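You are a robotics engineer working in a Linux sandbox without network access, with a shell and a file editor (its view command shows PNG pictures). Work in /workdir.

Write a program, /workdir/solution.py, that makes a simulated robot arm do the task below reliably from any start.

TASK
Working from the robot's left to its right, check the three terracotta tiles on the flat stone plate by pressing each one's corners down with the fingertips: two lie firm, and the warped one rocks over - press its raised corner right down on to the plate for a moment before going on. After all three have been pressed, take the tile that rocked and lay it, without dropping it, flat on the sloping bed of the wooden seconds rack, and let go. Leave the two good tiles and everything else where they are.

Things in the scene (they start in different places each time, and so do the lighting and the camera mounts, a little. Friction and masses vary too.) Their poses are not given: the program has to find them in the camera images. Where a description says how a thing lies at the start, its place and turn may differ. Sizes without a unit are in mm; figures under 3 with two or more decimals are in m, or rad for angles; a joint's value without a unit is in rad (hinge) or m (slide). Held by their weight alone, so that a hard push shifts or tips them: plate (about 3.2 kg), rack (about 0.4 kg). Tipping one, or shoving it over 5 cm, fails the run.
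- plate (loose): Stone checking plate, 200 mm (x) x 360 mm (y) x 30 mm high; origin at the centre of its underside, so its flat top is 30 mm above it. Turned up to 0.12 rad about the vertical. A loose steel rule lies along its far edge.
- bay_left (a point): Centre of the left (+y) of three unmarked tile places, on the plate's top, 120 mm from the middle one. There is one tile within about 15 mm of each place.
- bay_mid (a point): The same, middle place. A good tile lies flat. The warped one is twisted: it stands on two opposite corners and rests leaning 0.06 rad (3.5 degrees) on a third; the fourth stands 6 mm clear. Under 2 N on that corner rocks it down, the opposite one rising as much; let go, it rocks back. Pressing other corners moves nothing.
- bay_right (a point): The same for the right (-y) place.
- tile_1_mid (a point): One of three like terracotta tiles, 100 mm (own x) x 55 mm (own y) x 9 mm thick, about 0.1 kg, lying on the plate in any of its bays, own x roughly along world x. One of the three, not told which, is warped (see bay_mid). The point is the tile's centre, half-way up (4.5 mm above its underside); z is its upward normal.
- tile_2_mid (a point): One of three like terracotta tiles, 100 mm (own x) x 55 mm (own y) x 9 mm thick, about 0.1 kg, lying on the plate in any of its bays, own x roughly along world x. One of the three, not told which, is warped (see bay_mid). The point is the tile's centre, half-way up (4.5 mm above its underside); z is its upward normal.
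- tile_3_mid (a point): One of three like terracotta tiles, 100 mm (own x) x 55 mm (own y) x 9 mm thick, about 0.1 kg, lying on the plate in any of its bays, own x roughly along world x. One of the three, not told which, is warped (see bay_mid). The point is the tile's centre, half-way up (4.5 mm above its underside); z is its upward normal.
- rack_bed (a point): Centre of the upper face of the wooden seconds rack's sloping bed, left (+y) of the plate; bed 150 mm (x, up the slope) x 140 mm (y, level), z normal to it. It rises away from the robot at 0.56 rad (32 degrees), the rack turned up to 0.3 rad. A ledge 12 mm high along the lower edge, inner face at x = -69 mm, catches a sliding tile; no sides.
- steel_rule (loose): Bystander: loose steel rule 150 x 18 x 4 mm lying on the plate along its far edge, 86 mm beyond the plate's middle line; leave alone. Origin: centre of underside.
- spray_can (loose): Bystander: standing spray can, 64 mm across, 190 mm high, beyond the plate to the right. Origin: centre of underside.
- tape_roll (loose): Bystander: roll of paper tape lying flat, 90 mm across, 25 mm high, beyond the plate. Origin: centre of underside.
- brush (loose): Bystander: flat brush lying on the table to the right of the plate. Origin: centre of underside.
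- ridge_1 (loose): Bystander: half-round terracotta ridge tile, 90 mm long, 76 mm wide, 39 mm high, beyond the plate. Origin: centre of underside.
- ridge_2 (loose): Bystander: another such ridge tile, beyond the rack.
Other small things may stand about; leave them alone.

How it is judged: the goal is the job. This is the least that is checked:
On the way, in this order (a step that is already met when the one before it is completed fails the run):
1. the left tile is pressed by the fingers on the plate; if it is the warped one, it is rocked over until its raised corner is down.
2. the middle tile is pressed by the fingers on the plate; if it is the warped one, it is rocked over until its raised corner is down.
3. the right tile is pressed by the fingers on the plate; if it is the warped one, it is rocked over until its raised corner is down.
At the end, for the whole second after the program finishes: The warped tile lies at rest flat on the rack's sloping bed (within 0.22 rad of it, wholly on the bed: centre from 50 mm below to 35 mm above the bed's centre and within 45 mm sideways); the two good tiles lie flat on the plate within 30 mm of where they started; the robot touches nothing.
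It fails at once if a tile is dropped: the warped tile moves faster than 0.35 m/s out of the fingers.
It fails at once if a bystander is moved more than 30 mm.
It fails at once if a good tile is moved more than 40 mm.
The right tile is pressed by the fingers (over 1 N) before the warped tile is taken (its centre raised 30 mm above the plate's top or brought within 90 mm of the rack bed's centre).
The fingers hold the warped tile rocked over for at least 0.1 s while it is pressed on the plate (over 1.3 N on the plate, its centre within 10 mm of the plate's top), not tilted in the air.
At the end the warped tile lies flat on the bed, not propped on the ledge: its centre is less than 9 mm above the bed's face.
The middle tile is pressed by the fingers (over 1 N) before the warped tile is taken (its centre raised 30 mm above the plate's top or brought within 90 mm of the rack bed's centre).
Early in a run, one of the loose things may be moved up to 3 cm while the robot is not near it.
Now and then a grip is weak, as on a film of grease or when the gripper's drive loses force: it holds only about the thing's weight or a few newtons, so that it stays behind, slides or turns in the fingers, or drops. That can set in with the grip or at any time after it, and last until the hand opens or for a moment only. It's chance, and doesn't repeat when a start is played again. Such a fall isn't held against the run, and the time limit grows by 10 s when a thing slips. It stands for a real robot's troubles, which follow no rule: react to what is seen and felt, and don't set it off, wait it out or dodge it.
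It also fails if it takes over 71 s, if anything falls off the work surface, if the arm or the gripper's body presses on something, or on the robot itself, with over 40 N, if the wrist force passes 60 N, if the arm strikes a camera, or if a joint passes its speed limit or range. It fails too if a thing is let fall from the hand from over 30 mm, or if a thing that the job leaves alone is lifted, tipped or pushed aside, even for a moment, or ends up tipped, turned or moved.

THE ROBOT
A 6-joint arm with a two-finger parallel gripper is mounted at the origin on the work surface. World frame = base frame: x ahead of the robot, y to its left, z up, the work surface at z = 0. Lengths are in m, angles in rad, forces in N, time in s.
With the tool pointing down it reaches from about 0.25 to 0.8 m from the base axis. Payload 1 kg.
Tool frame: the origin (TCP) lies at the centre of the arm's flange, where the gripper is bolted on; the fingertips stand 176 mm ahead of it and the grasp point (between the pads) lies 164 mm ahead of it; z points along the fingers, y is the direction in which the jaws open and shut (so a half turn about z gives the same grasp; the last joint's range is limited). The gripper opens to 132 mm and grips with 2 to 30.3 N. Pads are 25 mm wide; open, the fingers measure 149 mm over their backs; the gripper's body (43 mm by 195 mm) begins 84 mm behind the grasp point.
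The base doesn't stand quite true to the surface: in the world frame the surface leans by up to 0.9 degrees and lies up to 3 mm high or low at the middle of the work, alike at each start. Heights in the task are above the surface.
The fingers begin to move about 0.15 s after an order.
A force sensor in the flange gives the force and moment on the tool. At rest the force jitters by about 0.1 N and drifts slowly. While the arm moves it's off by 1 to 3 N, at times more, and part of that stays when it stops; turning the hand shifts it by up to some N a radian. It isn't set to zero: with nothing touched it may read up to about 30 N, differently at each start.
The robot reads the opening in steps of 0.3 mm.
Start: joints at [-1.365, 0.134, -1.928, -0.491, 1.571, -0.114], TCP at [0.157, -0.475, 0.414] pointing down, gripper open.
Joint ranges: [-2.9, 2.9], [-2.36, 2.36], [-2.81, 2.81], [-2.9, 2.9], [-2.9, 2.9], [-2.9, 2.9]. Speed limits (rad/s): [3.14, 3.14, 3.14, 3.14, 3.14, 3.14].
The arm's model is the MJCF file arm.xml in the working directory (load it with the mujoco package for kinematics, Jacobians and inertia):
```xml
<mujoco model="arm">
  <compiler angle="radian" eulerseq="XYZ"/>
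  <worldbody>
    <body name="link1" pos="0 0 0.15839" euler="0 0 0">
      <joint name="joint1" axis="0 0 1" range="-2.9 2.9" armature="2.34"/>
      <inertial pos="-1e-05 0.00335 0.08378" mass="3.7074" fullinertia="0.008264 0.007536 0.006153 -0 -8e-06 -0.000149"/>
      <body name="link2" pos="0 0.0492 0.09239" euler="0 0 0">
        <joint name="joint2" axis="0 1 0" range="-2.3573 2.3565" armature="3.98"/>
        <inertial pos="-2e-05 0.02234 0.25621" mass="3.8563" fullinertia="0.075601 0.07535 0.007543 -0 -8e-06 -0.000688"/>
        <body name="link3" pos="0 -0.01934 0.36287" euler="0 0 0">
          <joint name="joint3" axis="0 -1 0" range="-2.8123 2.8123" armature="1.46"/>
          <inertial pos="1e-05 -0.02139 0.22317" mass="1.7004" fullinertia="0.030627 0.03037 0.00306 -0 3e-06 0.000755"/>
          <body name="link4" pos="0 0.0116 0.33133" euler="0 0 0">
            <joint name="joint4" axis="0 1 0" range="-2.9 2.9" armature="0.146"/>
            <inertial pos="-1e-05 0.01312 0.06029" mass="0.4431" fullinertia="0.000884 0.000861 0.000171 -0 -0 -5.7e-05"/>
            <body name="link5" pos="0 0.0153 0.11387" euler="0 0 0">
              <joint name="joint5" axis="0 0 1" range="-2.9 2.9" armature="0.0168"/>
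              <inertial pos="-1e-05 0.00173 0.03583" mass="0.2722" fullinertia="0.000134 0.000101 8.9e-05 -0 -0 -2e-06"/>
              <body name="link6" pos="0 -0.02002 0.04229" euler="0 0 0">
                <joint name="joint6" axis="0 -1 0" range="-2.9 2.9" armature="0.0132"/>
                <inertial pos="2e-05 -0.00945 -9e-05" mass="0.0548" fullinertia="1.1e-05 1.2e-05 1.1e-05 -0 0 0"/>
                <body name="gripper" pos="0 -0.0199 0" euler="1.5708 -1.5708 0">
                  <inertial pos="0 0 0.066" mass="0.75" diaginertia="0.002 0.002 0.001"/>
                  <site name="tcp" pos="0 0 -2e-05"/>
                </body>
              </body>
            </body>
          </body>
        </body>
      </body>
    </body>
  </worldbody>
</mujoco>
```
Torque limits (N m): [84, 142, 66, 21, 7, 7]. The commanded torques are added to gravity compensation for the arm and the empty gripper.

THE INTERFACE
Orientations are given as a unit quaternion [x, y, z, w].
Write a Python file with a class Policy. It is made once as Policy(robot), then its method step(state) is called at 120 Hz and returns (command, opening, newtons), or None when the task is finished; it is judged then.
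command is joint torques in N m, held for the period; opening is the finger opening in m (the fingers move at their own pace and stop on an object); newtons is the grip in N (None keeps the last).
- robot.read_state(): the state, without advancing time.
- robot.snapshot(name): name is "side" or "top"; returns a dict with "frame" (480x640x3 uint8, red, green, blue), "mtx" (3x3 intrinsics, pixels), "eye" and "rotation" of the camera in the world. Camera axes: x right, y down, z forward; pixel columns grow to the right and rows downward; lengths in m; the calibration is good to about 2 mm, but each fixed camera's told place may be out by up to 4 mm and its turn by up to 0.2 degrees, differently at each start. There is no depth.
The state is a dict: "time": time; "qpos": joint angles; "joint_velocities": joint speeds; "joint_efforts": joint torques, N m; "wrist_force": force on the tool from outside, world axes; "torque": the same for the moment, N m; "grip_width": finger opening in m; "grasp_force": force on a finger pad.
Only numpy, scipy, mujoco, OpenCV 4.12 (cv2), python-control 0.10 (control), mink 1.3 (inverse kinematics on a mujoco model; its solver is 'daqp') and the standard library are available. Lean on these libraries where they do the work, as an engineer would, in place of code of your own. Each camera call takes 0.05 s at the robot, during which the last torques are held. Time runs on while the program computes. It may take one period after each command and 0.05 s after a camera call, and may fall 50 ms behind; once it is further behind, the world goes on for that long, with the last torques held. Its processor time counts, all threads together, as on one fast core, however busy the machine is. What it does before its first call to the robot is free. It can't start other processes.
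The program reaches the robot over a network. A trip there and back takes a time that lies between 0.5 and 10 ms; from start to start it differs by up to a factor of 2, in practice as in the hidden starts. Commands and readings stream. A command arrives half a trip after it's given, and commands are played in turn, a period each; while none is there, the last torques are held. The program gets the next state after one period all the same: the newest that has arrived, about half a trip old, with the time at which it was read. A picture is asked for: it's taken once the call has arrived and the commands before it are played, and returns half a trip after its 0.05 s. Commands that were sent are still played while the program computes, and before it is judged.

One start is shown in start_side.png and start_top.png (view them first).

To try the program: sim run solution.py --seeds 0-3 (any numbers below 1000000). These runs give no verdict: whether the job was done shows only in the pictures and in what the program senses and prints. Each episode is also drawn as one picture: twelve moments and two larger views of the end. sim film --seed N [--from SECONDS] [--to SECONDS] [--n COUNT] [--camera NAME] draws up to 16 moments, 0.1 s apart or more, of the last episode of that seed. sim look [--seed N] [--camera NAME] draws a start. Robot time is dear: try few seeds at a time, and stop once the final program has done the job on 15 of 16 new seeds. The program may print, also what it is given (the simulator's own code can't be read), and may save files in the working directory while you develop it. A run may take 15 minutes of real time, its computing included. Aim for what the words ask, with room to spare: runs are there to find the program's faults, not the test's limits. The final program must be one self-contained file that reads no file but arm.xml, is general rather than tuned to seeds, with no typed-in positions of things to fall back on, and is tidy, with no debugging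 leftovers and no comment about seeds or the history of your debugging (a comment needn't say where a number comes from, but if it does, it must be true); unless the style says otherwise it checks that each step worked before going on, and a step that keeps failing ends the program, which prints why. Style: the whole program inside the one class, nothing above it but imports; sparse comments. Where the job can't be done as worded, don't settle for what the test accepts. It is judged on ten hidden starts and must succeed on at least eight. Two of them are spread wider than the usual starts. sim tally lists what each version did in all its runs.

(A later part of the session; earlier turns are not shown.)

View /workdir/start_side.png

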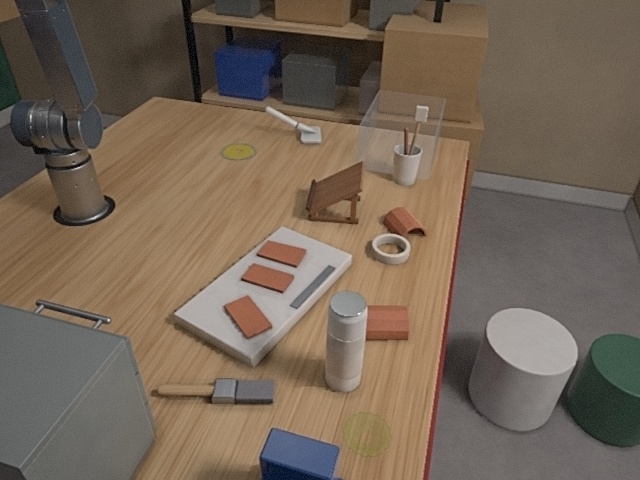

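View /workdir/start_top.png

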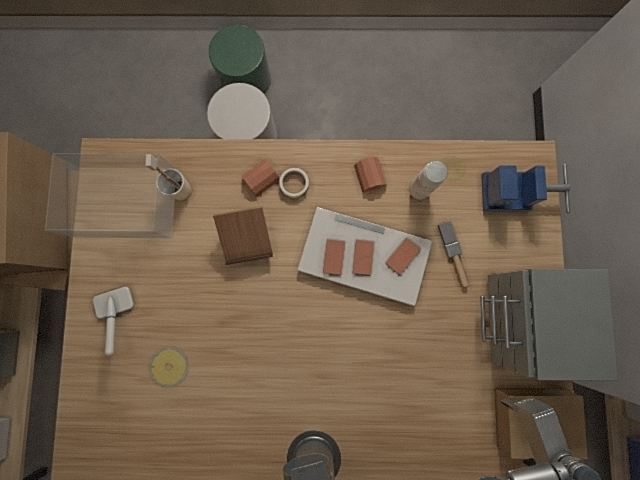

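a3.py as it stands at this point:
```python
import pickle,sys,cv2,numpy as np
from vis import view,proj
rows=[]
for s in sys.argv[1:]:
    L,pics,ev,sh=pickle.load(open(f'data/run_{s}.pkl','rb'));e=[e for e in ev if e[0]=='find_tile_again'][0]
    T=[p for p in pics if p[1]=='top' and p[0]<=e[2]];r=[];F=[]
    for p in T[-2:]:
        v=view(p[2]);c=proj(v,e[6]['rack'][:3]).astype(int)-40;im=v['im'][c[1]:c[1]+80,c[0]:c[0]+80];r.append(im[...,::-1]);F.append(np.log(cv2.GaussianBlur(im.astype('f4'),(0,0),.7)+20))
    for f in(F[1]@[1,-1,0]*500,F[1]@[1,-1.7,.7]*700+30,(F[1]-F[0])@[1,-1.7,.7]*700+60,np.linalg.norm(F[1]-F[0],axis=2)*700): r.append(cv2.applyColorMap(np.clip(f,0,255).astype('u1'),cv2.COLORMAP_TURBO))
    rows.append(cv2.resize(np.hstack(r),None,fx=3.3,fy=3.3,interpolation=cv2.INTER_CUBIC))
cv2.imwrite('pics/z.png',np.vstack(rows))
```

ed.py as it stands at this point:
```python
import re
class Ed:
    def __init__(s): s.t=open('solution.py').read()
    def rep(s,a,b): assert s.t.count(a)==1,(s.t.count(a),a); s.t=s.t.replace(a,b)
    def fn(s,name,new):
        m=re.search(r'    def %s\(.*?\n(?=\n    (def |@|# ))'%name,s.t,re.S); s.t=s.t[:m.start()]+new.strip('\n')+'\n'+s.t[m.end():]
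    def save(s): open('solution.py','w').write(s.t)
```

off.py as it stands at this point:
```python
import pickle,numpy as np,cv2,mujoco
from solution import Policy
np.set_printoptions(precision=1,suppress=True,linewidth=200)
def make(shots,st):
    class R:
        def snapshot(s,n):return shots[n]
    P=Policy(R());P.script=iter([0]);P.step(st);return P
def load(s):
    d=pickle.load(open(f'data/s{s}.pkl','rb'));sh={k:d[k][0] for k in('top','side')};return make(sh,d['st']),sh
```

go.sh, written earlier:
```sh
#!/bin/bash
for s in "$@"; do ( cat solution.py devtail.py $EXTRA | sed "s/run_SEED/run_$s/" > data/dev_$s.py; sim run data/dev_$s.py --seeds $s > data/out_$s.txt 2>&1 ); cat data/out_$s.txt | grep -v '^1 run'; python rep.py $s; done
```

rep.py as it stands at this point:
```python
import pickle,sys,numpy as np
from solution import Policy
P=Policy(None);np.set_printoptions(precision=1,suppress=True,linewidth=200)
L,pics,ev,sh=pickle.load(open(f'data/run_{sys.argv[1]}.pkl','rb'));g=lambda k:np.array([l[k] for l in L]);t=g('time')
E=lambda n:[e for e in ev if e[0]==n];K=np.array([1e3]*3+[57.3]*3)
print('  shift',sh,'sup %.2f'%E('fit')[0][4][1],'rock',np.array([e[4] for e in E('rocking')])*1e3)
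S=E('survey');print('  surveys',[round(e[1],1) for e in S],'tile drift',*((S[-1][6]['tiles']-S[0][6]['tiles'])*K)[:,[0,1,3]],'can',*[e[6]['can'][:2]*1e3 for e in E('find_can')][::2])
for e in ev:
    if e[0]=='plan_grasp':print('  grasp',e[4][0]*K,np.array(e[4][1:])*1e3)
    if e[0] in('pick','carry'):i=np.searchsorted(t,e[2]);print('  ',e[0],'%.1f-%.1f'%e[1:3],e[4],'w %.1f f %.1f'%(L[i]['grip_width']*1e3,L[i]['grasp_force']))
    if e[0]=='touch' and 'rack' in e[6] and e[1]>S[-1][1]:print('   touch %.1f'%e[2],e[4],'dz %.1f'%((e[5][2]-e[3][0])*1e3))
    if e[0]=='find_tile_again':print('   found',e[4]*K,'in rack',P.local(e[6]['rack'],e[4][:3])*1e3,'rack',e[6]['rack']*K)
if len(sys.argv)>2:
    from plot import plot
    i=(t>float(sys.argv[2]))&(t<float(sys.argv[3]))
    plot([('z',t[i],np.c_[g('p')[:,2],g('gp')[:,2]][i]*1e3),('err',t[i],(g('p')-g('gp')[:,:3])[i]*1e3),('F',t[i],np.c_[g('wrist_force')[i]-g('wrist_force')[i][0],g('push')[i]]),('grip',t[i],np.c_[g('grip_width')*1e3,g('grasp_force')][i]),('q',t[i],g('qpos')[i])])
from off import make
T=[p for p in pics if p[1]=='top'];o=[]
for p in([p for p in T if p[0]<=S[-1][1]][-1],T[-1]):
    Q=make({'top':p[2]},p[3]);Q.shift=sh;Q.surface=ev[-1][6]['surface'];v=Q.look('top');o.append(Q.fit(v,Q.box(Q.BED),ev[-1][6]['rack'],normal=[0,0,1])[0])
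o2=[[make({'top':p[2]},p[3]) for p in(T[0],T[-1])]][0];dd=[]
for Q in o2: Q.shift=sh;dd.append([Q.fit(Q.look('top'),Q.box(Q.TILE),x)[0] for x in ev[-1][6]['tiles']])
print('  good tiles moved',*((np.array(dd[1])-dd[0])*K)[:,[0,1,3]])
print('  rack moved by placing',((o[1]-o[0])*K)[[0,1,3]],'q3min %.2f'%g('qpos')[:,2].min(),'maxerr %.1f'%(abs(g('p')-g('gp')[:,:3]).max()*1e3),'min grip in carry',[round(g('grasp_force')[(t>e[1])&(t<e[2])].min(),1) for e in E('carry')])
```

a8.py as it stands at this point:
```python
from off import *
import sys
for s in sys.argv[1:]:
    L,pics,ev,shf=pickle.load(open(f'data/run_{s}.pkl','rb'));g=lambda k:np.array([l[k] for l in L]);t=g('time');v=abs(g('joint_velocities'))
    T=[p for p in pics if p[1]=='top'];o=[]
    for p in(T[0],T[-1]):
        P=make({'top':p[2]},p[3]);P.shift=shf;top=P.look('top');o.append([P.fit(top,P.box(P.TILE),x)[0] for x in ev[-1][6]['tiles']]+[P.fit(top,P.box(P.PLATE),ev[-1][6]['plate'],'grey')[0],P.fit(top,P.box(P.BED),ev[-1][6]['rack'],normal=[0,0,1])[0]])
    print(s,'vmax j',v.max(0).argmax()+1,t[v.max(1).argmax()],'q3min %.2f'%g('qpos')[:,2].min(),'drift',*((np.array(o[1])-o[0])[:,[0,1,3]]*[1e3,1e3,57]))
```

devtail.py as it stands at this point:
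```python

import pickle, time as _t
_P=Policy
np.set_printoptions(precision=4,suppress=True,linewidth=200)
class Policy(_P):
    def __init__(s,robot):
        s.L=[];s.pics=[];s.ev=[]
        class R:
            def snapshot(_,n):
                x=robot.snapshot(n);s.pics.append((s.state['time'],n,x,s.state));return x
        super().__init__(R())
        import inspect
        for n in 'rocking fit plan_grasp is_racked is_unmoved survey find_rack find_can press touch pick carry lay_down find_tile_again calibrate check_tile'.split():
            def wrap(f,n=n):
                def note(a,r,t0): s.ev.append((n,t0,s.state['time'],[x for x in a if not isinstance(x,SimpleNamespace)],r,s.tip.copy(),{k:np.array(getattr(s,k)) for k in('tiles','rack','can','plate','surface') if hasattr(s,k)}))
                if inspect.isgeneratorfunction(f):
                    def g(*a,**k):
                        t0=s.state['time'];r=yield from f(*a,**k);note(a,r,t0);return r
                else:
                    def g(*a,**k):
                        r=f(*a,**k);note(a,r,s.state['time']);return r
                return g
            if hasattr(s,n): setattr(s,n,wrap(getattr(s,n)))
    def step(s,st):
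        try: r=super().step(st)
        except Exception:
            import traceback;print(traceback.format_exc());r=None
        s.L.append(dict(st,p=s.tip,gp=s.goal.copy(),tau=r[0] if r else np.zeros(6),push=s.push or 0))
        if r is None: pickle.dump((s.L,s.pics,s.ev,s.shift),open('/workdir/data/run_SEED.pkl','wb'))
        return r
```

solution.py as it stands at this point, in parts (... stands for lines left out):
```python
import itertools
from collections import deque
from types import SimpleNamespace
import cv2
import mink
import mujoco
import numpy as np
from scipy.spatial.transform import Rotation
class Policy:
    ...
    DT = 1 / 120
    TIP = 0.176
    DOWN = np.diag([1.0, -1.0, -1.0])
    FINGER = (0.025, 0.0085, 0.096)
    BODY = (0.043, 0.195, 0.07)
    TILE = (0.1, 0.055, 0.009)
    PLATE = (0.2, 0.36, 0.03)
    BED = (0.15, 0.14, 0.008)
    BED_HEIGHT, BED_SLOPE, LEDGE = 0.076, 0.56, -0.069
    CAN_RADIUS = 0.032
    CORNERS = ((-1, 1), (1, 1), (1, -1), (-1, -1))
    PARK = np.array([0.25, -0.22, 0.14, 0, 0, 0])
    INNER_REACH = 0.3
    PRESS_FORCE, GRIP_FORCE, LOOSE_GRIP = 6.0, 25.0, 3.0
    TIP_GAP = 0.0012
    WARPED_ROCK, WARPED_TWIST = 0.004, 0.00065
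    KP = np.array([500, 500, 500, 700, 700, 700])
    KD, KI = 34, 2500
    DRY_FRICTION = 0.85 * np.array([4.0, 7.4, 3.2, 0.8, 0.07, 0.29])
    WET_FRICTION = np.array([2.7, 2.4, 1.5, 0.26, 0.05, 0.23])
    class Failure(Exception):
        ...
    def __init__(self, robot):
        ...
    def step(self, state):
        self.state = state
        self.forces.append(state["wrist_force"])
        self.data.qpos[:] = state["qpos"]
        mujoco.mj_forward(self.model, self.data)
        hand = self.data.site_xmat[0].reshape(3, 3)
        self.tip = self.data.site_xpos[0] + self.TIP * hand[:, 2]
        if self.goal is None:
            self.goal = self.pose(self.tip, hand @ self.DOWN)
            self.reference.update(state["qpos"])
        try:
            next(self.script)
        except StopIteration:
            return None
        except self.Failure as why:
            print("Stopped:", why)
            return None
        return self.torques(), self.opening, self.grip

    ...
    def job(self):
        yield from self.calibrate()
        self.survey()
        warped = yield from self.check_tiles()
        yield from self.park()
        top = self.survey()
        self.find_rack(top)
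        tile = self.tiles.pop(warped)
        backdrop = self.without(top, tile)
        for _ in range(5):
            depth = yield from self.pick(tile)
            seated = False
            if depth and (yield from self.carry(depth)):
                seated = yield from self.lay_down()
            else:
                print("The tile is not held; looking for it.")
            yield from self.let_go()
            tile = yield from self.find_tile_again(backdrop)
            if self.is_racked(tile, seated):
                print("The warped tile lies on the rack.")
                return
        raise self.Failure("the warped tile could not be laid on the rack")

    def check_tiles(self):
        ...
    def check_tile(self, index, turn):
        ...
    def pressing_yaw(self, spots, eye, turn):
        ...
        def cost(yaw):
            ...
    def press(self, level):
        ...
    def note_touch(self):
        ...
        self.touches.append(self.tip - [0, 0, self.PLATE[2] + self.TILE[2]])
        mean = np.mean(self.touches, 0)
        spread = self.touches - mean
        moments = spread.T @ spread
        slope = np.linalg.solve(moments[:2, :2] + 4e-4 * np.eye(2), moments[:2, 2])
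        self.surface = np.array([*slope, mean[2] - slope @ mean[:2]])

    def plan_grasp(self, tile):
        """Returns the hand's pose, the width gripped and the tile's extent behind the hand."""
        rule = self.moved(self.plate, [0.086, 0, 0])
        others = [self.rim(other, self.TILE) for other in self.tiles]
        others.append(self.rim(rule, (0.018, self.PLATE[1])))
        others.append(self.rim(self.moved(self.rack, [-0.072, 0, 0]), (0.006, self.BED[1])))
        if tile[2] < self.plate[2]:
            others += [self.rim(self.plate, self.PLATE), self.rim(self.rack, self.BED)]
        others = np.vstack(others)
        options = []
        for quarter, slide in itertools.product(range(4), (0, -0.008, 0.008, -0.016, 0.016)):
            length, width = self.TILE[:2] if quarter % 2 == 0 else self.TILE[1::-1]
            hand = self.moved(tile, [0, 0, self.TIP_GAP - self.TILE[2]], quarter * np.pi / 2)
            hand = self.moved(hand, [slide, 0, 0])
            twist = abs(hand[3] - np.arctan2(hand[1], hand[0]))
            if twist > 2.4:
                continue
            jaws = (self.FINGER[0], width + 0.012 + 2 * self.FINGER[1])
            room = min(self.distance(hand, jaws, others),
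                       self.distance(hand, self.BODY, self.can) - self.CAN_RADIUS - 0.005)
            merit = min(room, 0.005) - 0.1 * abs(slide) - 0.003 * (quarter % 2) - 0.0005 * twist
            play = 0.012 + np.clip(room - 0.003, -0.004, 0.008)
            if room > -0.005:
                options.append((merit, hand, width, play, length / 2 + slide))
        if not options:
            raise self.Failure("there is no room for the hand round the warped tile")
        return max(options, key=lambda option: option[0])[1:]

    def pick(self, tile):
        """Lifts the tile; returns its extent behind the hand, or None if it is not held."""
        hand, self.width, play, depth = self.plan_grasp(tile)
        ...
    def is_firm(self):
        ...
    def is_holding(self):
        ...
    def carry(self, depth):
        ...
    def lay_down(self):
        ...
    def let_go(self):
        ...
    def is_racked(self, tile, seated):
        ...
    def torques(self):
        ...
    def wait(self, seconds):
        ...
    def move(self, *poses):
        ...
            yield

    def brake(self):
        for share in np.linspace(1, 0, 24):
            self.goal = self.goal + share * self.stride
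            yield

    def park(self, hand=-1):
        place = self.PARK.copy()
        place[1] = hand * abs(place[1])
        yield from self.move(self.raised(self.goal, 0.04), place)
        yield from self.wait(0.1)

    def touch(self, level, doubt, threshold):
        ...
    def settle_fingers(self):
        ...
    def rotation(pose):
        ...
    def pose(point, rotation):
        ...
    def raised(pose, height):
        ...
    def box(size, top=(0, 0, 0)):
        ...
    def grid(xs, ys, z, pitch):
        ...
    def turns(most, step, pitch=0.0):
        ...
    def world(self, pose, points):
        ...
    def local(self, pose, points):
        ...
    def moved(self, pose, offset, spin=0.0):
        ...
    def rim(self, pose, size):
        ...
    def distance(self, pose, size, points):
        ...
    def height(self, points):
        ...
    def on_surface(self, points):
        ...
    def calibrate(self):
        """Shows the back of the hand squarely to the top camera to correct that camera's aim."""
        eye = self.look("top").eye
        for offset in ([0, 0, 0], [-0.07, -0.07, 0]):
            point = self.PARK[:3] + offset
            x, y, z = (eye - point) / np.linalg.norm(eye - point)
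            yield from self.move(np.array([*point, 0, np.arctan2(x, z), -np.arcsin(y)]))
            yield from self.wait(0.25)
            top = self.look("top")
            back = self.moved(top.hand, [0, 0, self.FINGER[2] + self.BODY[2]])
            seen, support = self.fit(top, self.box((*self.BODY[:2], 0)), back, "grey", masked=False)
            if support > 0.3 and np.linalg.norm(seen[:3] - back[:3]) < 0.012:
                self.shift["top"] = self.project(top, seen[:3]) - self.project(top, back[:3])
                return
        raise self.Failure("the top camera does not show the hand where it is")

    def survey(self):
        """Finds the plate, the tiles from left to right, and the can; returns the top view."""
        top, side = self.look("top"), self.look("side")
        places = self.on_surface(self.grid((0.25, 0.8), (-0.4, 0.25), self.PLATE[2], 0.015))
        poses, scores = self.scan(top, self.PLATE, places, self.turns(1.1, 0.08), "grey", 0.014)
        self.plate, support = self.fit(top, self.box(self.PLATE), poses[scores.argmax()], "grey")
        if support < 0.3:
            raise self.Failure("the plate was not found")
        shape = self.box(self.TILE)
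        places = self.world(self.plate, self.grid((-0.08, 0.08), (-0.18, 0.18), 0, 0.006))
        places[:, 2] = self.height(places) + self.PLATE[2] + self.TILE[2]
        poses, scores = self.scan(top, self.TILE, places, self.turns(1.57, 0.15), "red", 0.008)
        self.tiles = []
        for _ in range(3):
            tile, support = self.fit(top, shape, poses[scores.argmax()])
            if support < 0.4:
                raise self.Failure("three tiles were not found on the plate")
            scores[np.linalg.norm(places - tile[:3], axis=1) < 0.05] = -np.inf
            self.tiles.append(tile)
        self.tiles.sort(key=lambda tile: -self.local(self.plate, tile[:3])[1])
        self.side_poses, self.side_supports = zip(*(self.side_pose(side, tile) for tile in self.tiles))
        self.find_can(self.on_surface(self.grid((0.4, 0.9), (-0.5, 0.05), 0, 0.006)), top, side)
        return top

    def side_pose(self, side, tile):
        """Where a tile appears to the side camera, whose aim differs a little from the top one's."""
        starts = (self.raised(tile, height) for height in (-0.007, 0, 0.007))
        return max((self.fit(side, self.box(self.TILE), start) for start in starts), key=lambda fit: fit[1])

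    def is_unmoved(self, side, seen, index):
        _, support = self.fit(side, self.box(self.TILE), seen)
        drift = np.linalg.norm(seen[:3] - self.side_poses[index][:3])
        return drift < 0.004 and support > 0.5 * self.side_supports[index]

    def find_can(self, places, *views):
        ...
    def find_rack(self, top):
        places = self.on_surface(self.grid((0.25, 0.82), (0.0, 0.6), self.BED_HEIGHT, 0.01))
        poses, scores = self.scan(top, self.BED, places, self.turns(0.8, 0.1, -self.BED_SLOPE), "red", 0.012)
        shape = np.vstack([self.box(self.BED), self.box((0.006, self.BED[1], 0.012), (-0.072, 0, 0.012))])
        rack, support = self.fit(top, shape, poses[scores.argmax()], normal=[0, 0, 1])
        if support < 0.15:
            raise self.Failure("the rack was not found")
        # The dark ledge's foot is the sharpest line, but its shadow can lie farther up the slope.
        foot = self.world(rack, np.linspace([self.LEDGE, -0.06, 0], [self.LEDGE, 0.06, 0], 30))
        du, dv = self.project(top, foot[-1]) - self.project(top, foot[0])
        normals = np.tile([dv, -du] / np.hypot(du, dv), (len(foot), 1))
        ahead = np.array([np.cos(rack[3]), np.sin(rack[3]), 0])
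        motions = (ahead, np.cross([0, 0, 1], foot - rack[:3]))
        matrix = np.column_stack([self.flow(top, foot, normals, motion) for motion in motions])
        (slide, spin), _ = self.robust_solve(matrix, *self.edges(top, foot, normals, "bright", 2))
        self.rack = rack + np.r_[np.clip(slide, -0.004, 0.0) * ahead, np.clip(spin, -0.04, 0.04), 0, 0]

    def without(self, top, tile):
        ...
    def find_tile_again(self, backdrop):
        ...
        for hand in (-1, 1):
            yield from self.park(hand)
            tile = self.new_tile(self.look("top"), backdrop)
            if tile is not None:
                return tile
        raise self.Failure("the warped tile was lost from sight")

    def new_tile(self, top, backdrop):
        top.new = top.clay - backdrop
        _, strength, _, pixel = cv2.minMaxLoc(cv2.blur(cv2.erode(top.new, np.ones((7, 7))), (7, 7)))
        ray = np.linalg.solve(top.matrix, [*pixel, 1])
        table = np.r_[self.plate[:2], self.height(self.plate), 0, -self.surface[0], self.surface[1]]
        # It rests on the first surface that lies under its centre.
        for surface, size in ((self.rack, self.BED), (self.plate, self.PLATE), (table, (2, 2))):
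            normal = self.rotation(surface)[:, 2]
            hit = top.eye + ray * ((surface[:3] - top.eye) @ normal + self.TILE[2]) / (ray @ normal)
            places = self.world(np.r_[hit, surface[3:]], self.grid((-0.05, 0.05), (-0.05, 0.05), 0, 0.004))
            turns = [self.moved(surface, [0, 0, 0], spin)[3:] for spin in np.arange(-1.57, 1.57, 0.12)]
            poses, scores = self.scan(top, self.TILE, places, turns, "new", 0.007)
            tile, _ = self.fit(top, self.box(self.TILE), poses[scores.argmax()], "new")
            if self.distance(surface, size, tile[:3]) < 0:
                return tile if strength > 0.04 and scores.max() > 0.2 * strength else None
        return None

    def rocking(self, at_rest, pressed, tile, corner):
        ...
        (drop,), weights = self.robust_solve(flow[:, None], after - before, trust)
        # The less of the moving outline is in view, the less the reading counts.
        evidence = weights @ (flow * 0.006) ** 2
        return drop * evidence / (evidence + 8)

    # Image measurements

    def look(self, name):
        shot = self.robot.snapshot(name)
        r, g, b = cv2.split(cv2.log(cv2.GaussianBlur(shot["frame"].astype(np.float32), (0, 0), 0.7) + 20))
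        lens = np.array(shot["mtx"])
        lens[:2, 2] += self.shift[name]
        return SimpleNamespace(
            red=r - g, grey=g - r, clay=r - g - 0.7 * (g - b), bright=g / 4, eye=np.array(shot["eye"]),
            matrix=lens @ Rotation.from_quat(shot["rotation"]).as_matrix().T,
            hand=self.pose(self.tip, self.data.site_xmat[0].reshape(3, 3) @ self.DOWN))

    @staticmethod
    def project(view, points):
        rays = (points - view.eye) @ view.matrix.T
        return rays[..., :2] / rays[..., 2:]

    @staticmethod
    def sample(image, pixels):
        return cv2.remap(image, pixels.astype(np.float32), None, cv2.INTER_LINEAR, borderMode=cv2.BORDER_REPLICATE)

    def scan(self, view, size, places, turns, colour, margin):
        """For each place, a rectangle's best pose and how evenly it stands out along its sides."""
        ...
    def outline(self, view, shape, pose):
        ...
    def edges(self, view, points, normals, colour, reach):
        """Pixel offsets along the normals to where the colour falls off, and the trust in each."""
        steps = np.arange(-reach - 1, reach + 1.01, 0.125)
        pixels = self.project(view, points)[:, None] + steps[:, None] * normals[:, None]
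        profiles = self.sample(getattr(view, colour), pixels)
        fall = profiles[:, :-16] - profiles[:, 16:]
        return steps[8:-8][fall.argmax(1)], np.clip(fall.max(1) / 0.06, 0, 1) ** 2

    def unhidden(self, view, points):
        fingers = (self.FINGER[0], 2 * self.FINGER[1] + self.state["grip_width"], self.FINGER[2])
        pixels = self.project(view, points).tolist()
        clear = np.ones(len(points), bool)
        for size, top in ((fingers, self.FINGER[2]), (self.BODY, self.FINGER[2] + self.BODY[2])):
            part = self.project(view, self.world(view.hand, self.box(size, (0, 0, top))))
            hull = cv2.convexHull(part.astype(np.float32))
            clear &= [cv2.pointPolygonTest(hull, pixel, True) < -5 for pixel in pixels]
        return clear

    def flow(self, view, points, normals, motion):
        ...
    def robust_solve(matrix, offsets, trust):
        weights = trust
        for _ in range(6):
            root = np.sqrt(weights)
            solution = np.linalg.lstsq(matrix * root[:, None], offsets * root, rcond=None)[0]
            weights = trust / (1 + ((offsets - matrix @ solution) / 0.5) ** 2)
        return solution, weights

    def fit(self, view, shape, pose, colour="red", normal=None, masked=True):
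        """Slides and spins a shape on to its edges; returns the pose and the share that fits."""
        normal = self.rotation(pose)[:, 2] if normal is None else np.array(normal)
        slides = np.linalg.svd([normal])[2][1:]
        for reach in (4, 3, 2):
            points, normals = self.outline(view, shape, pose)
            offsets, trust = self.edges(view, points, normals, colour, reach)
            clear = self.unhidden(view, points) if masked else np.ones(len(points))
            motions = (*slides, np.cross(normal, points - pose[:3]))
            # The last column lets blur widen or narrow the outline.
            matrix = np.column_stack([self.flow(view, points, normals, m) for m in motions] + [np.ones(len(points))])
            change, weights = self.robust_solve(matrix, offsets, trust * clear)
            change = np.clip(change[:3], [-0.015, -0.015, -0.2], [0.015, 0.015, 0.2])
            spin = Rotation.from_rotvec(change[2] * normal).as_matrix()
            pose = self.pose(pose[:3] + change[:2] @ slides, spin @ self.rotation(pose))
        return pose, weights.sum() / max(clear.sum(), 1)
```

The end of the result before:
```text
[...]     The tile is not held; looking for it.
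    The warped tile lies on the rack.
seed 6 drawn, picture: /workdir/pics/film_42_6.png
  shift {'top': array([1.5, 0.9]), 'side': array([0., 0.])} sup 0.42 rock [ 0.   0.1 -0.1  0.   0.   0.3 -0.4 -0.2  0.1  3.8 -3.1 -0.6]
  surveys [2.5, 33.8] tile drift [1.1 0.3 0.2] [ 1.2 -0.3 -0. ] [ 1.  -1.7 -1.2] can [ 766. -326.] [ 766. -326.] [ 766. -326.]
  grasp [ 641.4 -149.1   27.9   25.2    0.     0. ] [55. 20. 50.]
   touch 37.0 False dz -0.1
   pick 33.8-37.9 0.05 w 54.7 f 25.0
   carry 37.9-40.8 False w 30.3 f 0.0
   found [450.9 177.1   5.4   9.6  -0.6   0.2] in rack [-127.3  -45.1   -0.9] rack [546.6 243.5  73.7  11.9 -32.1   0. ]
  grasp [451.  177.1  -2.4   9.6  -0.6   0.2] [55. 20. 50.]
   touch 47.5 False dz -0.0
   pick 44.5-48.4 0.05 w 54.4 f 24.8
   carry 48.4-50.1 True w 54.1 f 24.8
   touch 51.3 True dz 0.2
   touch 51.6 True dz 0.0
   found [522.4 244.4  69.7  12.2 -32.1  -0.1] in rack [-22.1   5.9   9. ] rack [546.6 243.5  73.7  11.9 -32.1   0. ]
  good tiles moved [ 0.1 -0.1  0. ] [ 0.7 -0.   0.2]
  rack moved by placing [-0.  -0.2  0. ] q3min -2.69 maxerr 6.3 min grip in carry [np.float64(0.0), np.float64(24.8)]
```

```bash
cd /workdir; python rep.py 6 47 53 >/dev/null; cp pics/z.png pics/z2.png; python a3.py 5 6; sim film --seed 6 --from 47.8 --to 49.2 --n 12 --camera side
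```

View /workdir/pics/z2.png

View /workdir/pics/z.png

```text
picture: /workdir/pics/part_1_6.png
```

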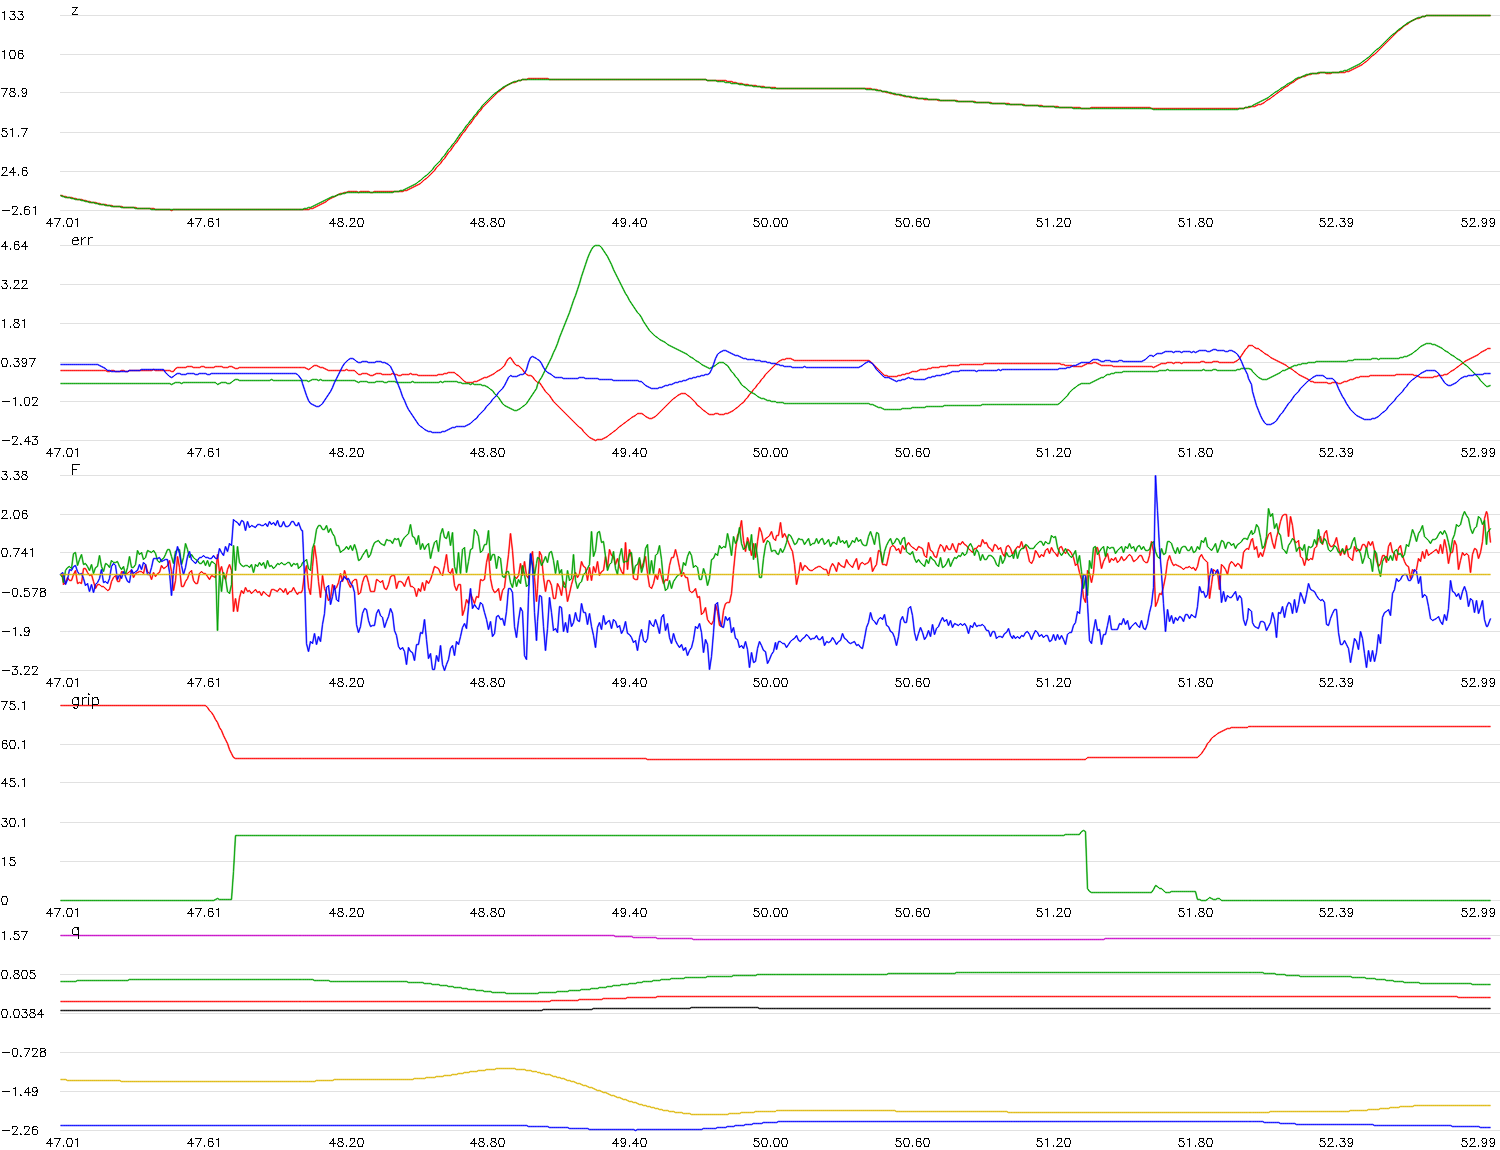

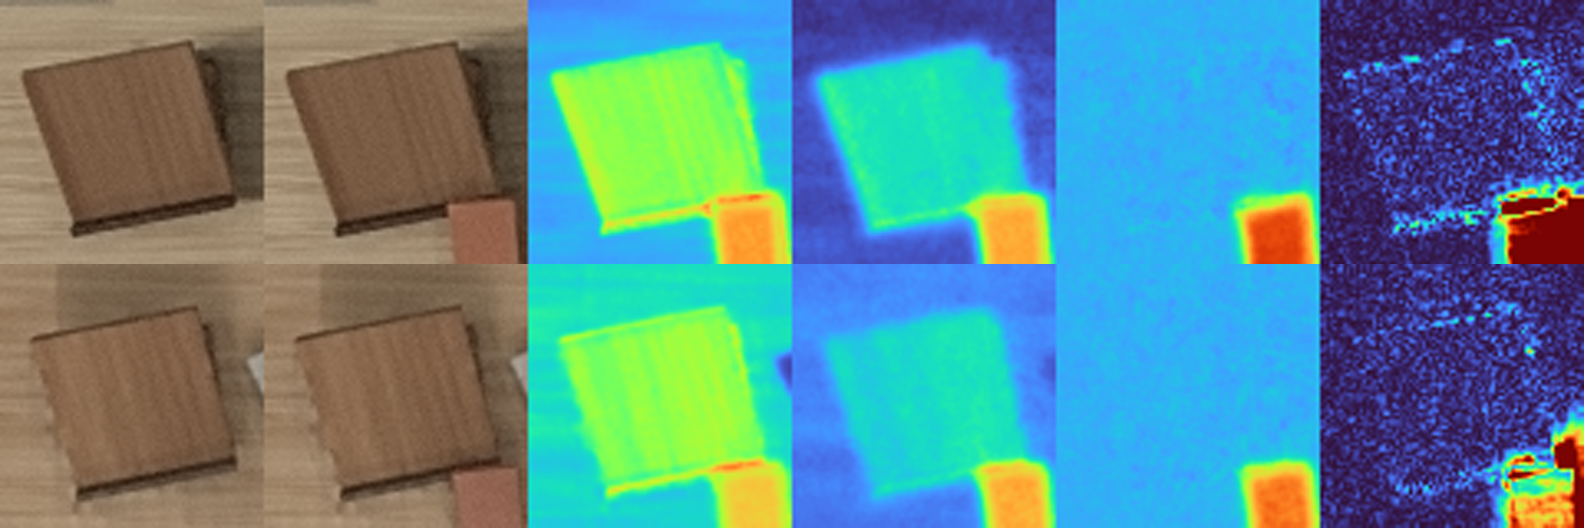

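```bash
cd /workdir; cat > e4.py <<'E'
from ed import Ed
e=Ed()
e.rep('''        top = self.survey()
        self.find_rack(top)
        tile = self.tiles.pop(warped)
        backdrop = self.without(top, tile)
''','''        top, side = self.survey()
        self.find_rack(top)
        self.align_side(side)
        tile = self.tiles.pop(warped)
        backdrops = self.without(top, tile), self.without(side, self.side_poses[warped])
''')
e.rep("self.find_tile_again(backdrop)","self.find_tile_again(backdrops)")
e.rep("        return top\n","        return top, side\n")
e.rep("returns the top view","returns both views")
e.rep('''    def is_unmoved(''','''    def align_side(self, side):
        seen, known = (self.project(side, np.array(poses)[:, :3]) for poses in (self.side_poses, self.tiles))
        self.shift["side"] = np.median(seen - known, 0)

    def is_unmoved(''')
e.fn('without','''
    def without(self, view, tile):
        """The view's clay colour as it would be with this tile gone from the plate."""
        bare = np.median(self.sample(view.clay, self.project(view, self.rim(self.plate, (0.17, 0.33)))[None]))
        patch = self.project(view, self.world(tile, self.box(np.add(self.TILE, [0.018, 0.018, 0]))))
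        return cv2.fillConvexPoly(view.clay.copy(), cv2.convexHull(patch.round().astype(np.int32)), float(bare))
''')
e.fn('find_tile_again','''
    def find_tile_again(self, backdrops):
        """Steps back and finds the warped tile as the new patch of clay colour."""
        for flank in (-1, 1):
            yield from self.park(flank)
            views = self.look("top"), self.look("side")
            for view, backdrop in zip(views, backdrops):
                view.new = view.clay - backdrop
            tile = self.flat_pose(views[0])
            if tile is not None:
                return self.leaning_pose(views, tile)
        raise self.Failure("the warped tile was lost from sight")
''')
e.rep('''    def new_tile(self, top, backdrop):
        top.new = top.clay - backdrop
''','''    def leaning_pose(self, views, flat):
        """A fallen tile may lean on something: returns that pose if it fits clearly better."""
        shape, fits = self.box(self.TILE), []
        sight = (views[0].eye - flat[:3]) / (views[0].eye[2] - flat[2])
        for pitch, roll in itertools.product((0, -0.3, 0.3, -0.6, 0.6), (0, -0.5, 0.5)):
            lean = Rotation.from_euler("YX", [pitch, roll]).as_matrix()
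            rise = -(shape @ lean[2]).min() - self.TILE[2]
            start = self.pose(flat[:3] + rise * sight, self.rotation(flat) @ lean)
            fits.append(self.adjust(views, shape, start, "new", np.eye(3), np.eye(3), (5, 4, 3, 2)))
        best, support = max(fits, key=lambda fit: fit[1])
        _, flat_support = self.fit(views, shape, flat, "new")
        tilted = self.rotation(best)[:, 2] @ self.rotation(flat)[:, 2] < np.cos(0.1)
        return best if tilted and best[2] > flat[2] + 0.005 and support > 1.2 * flat_support else flat

    def flat_pose(self, top):
''')
e.rep("def park(self, hand=-1)","def park(self, flank=-1)");e.rep("hand * abs(place[1])","flank * abs(place[1])")
i=e.t.index("    def fit(self")
e.t=e.t[:i]+'''    def fit(self, views, shape, pose, colour="red", normal=None):
        """Fits a shape that may only slide and spin in a plane, by default that of its top."""
        normal = self.rotation(pose)[:, 2] if normal is None else np.array(normal)
        return self.adjust(views, shape, pose, colour, np.linalg.svd([normal])[2][1:], normal[None], (4, 3, 2))

    def adjust(self, views, shape, pose, colour, slides, axes, reaches):
        """Moves a shape on to its edges; returns the pose and the share of the outline that fits."""
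        for reach in reaches:
            rows = []
            for view in views:
                points, normals = self.outline(view, shape, pose)
                motions = (*slides, *(np.cross(axis, points - pose[:3]) for axis in axes))
                rows.append([self.unhidden(view, points), *self.edges(view, points, normals, colour, reach),
                             *(self.flow(view, points, normals, motion) for motion in motions)])
            clear, offsets, trust, *flows = np.hstack(rows)
            # The last column lets blur widen or narrow the outline.
            matrix = np.column_stack([*flows, np.ones(len(clear))])
            change, weights = self.robust_solve(matrix, offsets, trust * clear)
            slide = np.clip(change[:len(slides)], -0.015, 0.015) @ slides
            spin = Rotation.from_rotvec(np.clip(change[len(slides):-1], -0.2, 0.2) @ axes)
            pose = self.pose(pose[:3] + slide, spin.as_matrix() @ self.rotation(pose))
        return pose, weights.sum() / max(clear.sum(), 1)
'''
import re
e.t=re.sub(r'self\.fit\((top|side|at_rest),',r'self.fit([\1],',e.t)
e.rep(''', "grey", masked=False)''',''', "grey")''')
e.rep('''            back = self.moved(top.hand, [0, 0, self.FINGER[2] + self.BODY[2]])
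''','''            top.hidden = []
            back = self.moved(self.hand, [0, 0, self.FINGER[2] + self.BODY[2]])
''')
e.rep('''        hand = self.data.site_xmat[0].reshape(3, 3)
        self.tip = self.data.site_xpos[0] + self.TIP * hand[:, 2]
        if self.goal is None:
            self.goal = self.pose(self.tip, hand @ self.DOWN)
''','''        axes = self.data.site_xmat[0].reshape(3, 3)
        self.tip = self.data.site_xpos[0] + self.TIP * axes[:, 2]
        self.hand = self.pose(self.tip, axes @ self.DOWN)
        if self.goal is None:
            self.goal = self.hand
''')
e.fn('look','''
    def look(self, name):
        """Takes a picture: its colour ratios, its projection and the parts that the hand hides."""
        shot = self.robot.snapshot(name)
        r, g, b = cv2.split(cv2.log(cv2.GaussianBlur(shot["frame"].astype(np.float32), (0, 0), 0.7) + 20))
        view = SimpleNamespace(red=r - g, grey=g - r, clay=r - g - 0.7 * (g - b), bright=g / 4)
        lens = np.array(shot["mtx"])
        lens[:2, 2] += self.shift[name]
        view.eye = np.array(shot["eye"])
        view.matrix = lens @ Rotation.from_quat(shot["rotation"]).as_matrix().T
        fingers = (self.FINGER[0], 2 * self.FINGER[1] + self.state["grip_width"], self.FINGER[2])
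        parts = self.box(fingers, (0, 0, fingers[2])), self.box(self.BODY, (0, 0, fingers[2] + self.BODY[2]))
        view.hidden = [cv2.convexHull(self.project(view, self.world(self.hand, part)).astype(np.float32))
                       for part in parts]
        return view
''')
e.fn('unhidden','''
    def unhidden(self, view, points):
        return np.array([all(cv2.pointPolygonTest(part, pixel, True) < -5 for part in view.hidden)
                         for pixel in self.project(view, points).tolist()])
''')
e.fn('plan_grasp','''
    def plan_grasp(self, tile):
        """Returns the hand's pose, the width gripped, the jaws' play and the tile's extent behind."""
        things = [(other, self.TILE) for other in self.tiles] + [
            (self.plate, self.PLATE), (self.moved(self.plate, self.RULE_PLACE), (0.018, self.PLATE[1])),
            (self.rack, self.BED), (self.moved(self.rack, self.LEDGE_PLACE), self.LEDGE)]
        rims = np.vstack([self.rim(*thing) for thing in things])
        heights = self.local(tile, rims)[:, 2] + self.TILE[2]
        by_fingers, by_body = (np.vstack([rims[heights > h], self.can]) for h in (0.003, self.FINGER[2] - 0.004))
        options = []
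        for quarter, slide in itertools.product(range(4), (0, -0.008, 0.008, -0.016, 0.016)):
            length, width = self.TILE[:2] if quarter % 2 == 0 else self.TILE[1::-1]
            hand = self.moved(tile, [0, 0, self.TIP_GAP - self.TILE[2]], quarter * np.pi / 2)
            hand = self.moved(hand, [slide, 0, 0])
            twist = abs(hand[3] - np.arctan2(hand[1], hand[0]))
            jaws = (self.FINGER[0], width + 0.012 + 2 * self.FINGER[1])
            room = min(self.distance(hand, jaws, by_fingers), self.distance(hand, self.BODY, by_body) - 0.005,
                       self.distance(hand, self.BODY, self.can + [0, 0, 0.15]) - self.CAN_RADIUS - 0.01)
            awkward = 0.1 * abs(slide) + 0.003 * (quarter % 2) + 0.0005 * twist + 0.03 * abs(hand[5])
            play = 0.012 + np.clip(room - 0.003, -0.004, 0.008)
            if room > -0.005 and twist < 2.4:
                options.append((min(room, 0.005) - awkward, hand, width, play, length / 2 + slide))
        if not options:
            raise self.Failure("there is no room for the hand round the warped tile")
        return max(options, key=lambda option: option[0])[1:]
''')
e.t=re.sub(r'self\.LEDGE(?=[ ,])','self.LEDGE_FOOT',e.t)
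e.rep("    BED_HEIGHT, BED_SLOPE, LEDGE = 0.076, 0.56, -0.069\n","""    BED_HEIGHT, BED_SLOPE = 0.076, 0.56
    LEDGE, LEDGE_PLACE, LEDGE_FOOT = (0.006, 0.14, 0.012), (-0.072, 0, 0.012), -0.069
    RULE_PLACE = (0.086, 0, 0.004)
""")
e.rep("self.box((0.006, self.BED[1], 0.012), (-0.072, 0, 0.012))","self.box(self.LEDGE, self.LEDGE_PLACE)")
e.save()
E
python e4.py
sed -i "s/Q.fit(v,/Q.fit([v],/; s/Q.fit(Q.look('top'),/Q.fit([Q.look('top')],/" rep.py
sed -i "s/\[x for x in a if not isinstance(x,SimpleNamespace)\]/[x for x in a if not isinstance(x,SimpleNamespace)] if n not in('fit','find_tile_again') else []/" devtail.py
cat > a10.py <<'E'
from off import *
import sys
ims=[];K=np.array([1e3]*3+[57.3]*3)
for s in sys.argv[1:]:
    L,pics,ev,shf=pickle.load(open(f'data/run_{s}.pkl','rb'));S=[e for e in ev if e[0]=='survey'][-1]
    at=lambda t:{n:[p for p in pics if p[1]==n and p[0]<=t][-1] for n in('top','side')}
    a=at(S[1]);sh={n:a[n][2] for n in a};P=make(sh,a['top'][3]);P.shift['top']=shf['top'];P.surface=S[6]['surface']
    top,side=P.survey();P.find_rack(top);P.align_side(side);w=np.argmax([e[4][1] for e in ev if e[0]=='check_tile'][:3]);t=P.tiles.pop(w);B=P.without(top,t),P.without(side,P.side_poses[w])
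    for e in[e for e in ev if e[0]=='find_tile_again']:
        a=at(e[2]);sh.update({n:a[n][2] for n in a});V=P.look('top'),P.look('side')
        for v,b in zip(V,B):v.new=v.clay-b
        flat=P.flat_pose(V[0]);r=[];f=P.adjust;P.adjust=lambda*a:(r.append(f(*a)),r[-1])[1];x=P.leaning_pose(V,flat);P.adjust=f;b=max(r[:-1],key=lambda z:z[1])
        print(s,'lean' if x is not flat else 'flat',(b[0]-flat)*K,'%.2f vs %.2f'%(b[1],r[-1][1]))
        for v,n in zip(V,sh):
            c=P.project(v,x[:3]).astype(int)-36;im=cv2.resize(sh[n]['frame'][c[1]:c[1]+72,c[0]:c[0]+72,::-1],None,fx=3,fy=3,interpolation=cv2.INTER_CUBIC)
            for u in P.project(v,P.world(x,P.box(P.TILE)[1::2])):cv2.circle(im,tuple(((u-c+.5)*3).astype(int)),2,(0,255,0),-1)
            cv2.putText(im,s,(3,15),0,.5,(0,255,0),2);ims.append(im)
while len(ims)%8:ims.append(ims[0]*0)
cv2.imwrite('pics/z.png',np.vstack([np.hstack(ims[i:i+8]) for i in range(0,len(ims),8)]))
E
for a in "5 1.5" "4 0.55" "9 0.65" "6 2.5"; do set -- $a; sed "s/WHEN/$2/" inj.py > data/inj.py; EXTRA=data/inj.py ./go.sh $1 | grep -v -e shift -e surveys -e drawn; done; python a10.py 5 4 9 6
```

View /workdir/pics/z.png

```text
seed 5: ran (57.61 s, 0.63 s of it while the program computed)
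  peaks (forces smoothed over 0.04 s; joint_speed as a share of its limit): {'wrist_N': 8.46, 'joint_speed': 0.44}
  printed:
    Tile 1: rocks 3.8 mm, twist 0.60 mm
    Tile 2: rocks 0.0 mm, twist 0.00 mm
    Tile 3: rocks -0.0 mm, twist 0.00 mm
    The tile is not held; looking for it.
    The warped tile lies on the rack.
  grasp [596.8  -3.6  28.2   6.5   0.    0. ] [55. 20. 50.]
   touch 37.1 False dz -0.1
   pick 34.1-38.0 0.05 w 54.7 f 25.1
   carry 38.0-40.2 False w 30.3 f 0.0
   found [406.6 326.6  28.8  -2.3 -32.    0.9] in rack [-116.4  -46.2   20.4] rack [507.1 389.9  73.4   9.4 -32.1  -0. ]
  grasp [410.7 326.6  22.2  -2.3 -32.    0.9] [55. 20. 50.]
   touch 48.5 False dz 0.0
   pick 44.3-49.5 0.05 w 54.7 f 25.0
   carry 49.5-50.6 True w 54.7 f 25.0
   touch 51.2 True dz 5.7
   touch 51.8 True dz 2.8
   found [483.8 388.   69.5  10.2 -32.1  -0.4] in rack [-21.8   1.8   9. ] rack [507.1 389.9  73.4   9.4 -32.1  -0. ]
  good tiles moved [ 0.8 -0.3 -0.1] [ 0.6 -0.3  0.1]
  rack moved by placing [-0.4 -0.3 -0.2] q3min -2.77 maxerr 5.8 min grip in carry [np.float64(0.0), np.float64(25.0)]
seed 4: ran (54.27 s, 0.58 s of it while the program computed)
  peaks (forces smoothed over 0.04 s; joint_speed as a share of its limit): {'wrist_N': 8.25, 'joint_speed': 0.52}
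  printed:
    Tile 1: rocks 0.1 mm, twist 0.00 mm
    Tile 2: rocks 0.3 mm, twist 0.04 mm
    Tile 3: rocks 4.4 mm, twist 0.73 mm
    The tile is not held; looking for it.
    The warped tile lies on the rack.
  grasp [ 615.1 -334.8   26.7    2.8    0.     0. ] [55. 20. 50.]
   touch 36.2 False dz -0.1
   pick 33.3-37.1 0.05 w 54.7 f 25.0
   carry 37.1-38.4 False w 30.3 f 0.0
   found [ 483.2 -349.4   17.1   19.   -21.2    1. ] in rack [-179.2 -554.2   44.5] rack [606.3 218.7  74.6   5.3 -32.1   0. ]
  grasp [ 485.8 -348.3    9.9   19.   -21.2    1. ] [55. 20. 50.]
   touch 43.8 False dz 0.1
   pick 40.7-44.7 0.05 w 54.7 f 25.0
   carry 44.7-47.5 True w 54.7 f 25.0
   touch 48.4 True dz 3.0
   touch 48.9 True dz 1.0
   found [582.4 216.8  70.3   6.2 -32.1  -0.5] in rack [-22.6   0.3   9. ] rack [606.3 218.7  74.6   5.3 -32.1   0. ]
  good tiles moved [ 0.8 -0.3  0.9] [ 0.7 -0.2 -0. ]
  rack moved by placing [-0.4 -0.1 -0.1] q3min -2.62 maxerr 6.0 min grip in carry [np.float64(0.0), np.float64(25.0)]
seed 9: ran (54.58 s, 0.61 s of it while the program computed)
  peaks (forces smoothed over 0.04 s; joint_speed as a share of its limit): {'wrist_N': 7.91, 'joint_speed': 0.5}
  printed:
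    Tile 1: rocks 0.0 mm, twist 0.01 mm
    Tile 2: rocks 4.7 mm, twist 0.64 mm
    Tile 3: rocks -0.0 mm, twist 0.02 mm
    The tile is not held; looking for it.
    The warped tile lies on the rack.
  grasp [466.4 -74.8  26.3  24.6   0.    0. ] [55. 20. 50.]
   touch 35.9 False dz -0.1
   pick 33.1-36.8 0.05 w 54.7 f 25.0
   carry 36.8-38.2 False w 30.3 f 0.0
   found [ 333.3 -116.8    2.2   22.4   -0.8    0. ] in rack [-402.8 -240.4  166.2] rack [689.9 222.5  75.4  14.3 -32.1   0. ]
  grasp [ 333.4 -116.7   -5.6   22.4   -0.8    0. ] [55. 20. 50.]
   touch 42.8 False dz -0.0
   pick 40.4-43.8 0.05 w 54.7 f 25.0
   carry 43.8-47.3 True w 54.7 f 25.0
   touch 48.5 True dz -0.5
   touch 49.0 True dz -1.8
   found [668.3 217.2  72.1  14.7 -32.1  -0.2] in rack [-20.6   0.2   9. ] rack [689.9 222.5  75.4  14.3 -32.1   0. ]
  good tiles moved [ 0.8 -0.4 -0.2] [ 0.9 -0.1  0.1]
  rack moved by placing [ 0.1  0.  -0.1] q3min -2.71 maxerr 6.0 min grip in carry [np.float64(0.0), np.float64(25.0)]
seed 6: ran (68.93 s, 0.8 s of it while the program computed)
  peaks (forces smoothed over 0.04 s; joint_speed as a share of its limit): {'wrist_N': 8.74, 'joint_speed': 0.54}
  printed:
    Tile 1: rocks 0.2 mm, twist 0.01 mm
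    Tile 2: rocks 0.2 mm, twist 0.02 mm
    Tile 3: rocks 4.3 mm, twist 0.47 mm
    The tile is not held; looking for it.
    The grip is weak; gripping again.
    The grip is weak; gripping again.
    The grip is weak; gripping again.
    The tile is not held; looking for it.
    The warped tile lies on the rack.
  grasp [ 641.6 -149.    27.9   25.2    0.     0. ] [55. 20. 50.]
   touch 37.0 False dz -0.1
   pick 33.8-37.9 0.05 w 54.7 f 25.0
   carry 37.9-41.1 False w 30.3 f 0.0
   found [436.4 228.8  26.9  13.3 -37.  -30.3] in rack [-118.8    8.5   19.1] rack [546.6 243.5  73.7  12.  -32.1  -0. ]
  grasp [441.3 225.9  21.5  13.3 -37.  -30.3] [55. 20. 50.]
   touch 49.3 False dz 0.2
   touch 50.2 False dz 1.0
   touch 51.1 False dz -0.7
   pick 44.9-51.6 None w 30.9 f 13.9
   found [433.6 218.6   5.4  10.6  -0.6   0.2] in rack [-134.4   -0.9    3.6] rack [546.6 243.5  73.7  12.  -32.1  -0. ]
  grasp [433.6 218.6  -2.4  10.6  -0.6   0.2] [55. 20. 50.]
   touch 59.0 False dz -0.0
   pick 55.7-59.9 0.05 w 54.7 f 25.1
   carry 59.9-61.6 True w 54.7 f 25.1
   touch 63.1 True dz -2.9
   touch 63.4 True dz -3.2
   found [530.2 242.1  74.1  12.4 -32.1  -0.2] in rack [-13.6   2.1   9. ] rack [546.6 243.5  73.7  12.  -32.1  -0. ]
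  good tiles moved [ 0.1 -0.   0.3] [0.7 0.2 0.4]
  rack moved by placing [ 6.6  0.4 -0.4] q3min -2.78 maxerr 12.6 min grip in carry [np.float64(0.0), np.float64(25.1)]
5 lean [ -4.2  -6.6  23.7  -7.9 -31.3   0.7] 0.71 vs 0.32
5 flat [  0.3   3.7 -10.6  -1.4  -1.4 -11.7] 0.64 vs 0.42
4 lean [ -3.4   3.2  14.2   5.7 -20.5   0.8] 0.70 vs 0.38
4 flat [-0.8 -0.4  3.4  0.  -1.4 -4.3] 0.64 vs 0.43
9 flat [-0.7  0.1  0.8 -0.  -3.6 -5.1] 0.77 vs 0.64
9 flat [-0.8  0.2  1.1  0.8 -1.2 -7.9] 0.68 vs 0.45
6 lean [ -1.5  -2.5  21.3  -9.1 -36.3 -30.3] 0.84 vs 0.30
6 flat [ 0.4  0.2  0.4 -0.2 -0.7 -0.9] 0.70 vs 0.68
6 flat [ 0.2  0.9 -3.2 -0.2 -1.5 -3.2] 0.73 vs 0.58
```

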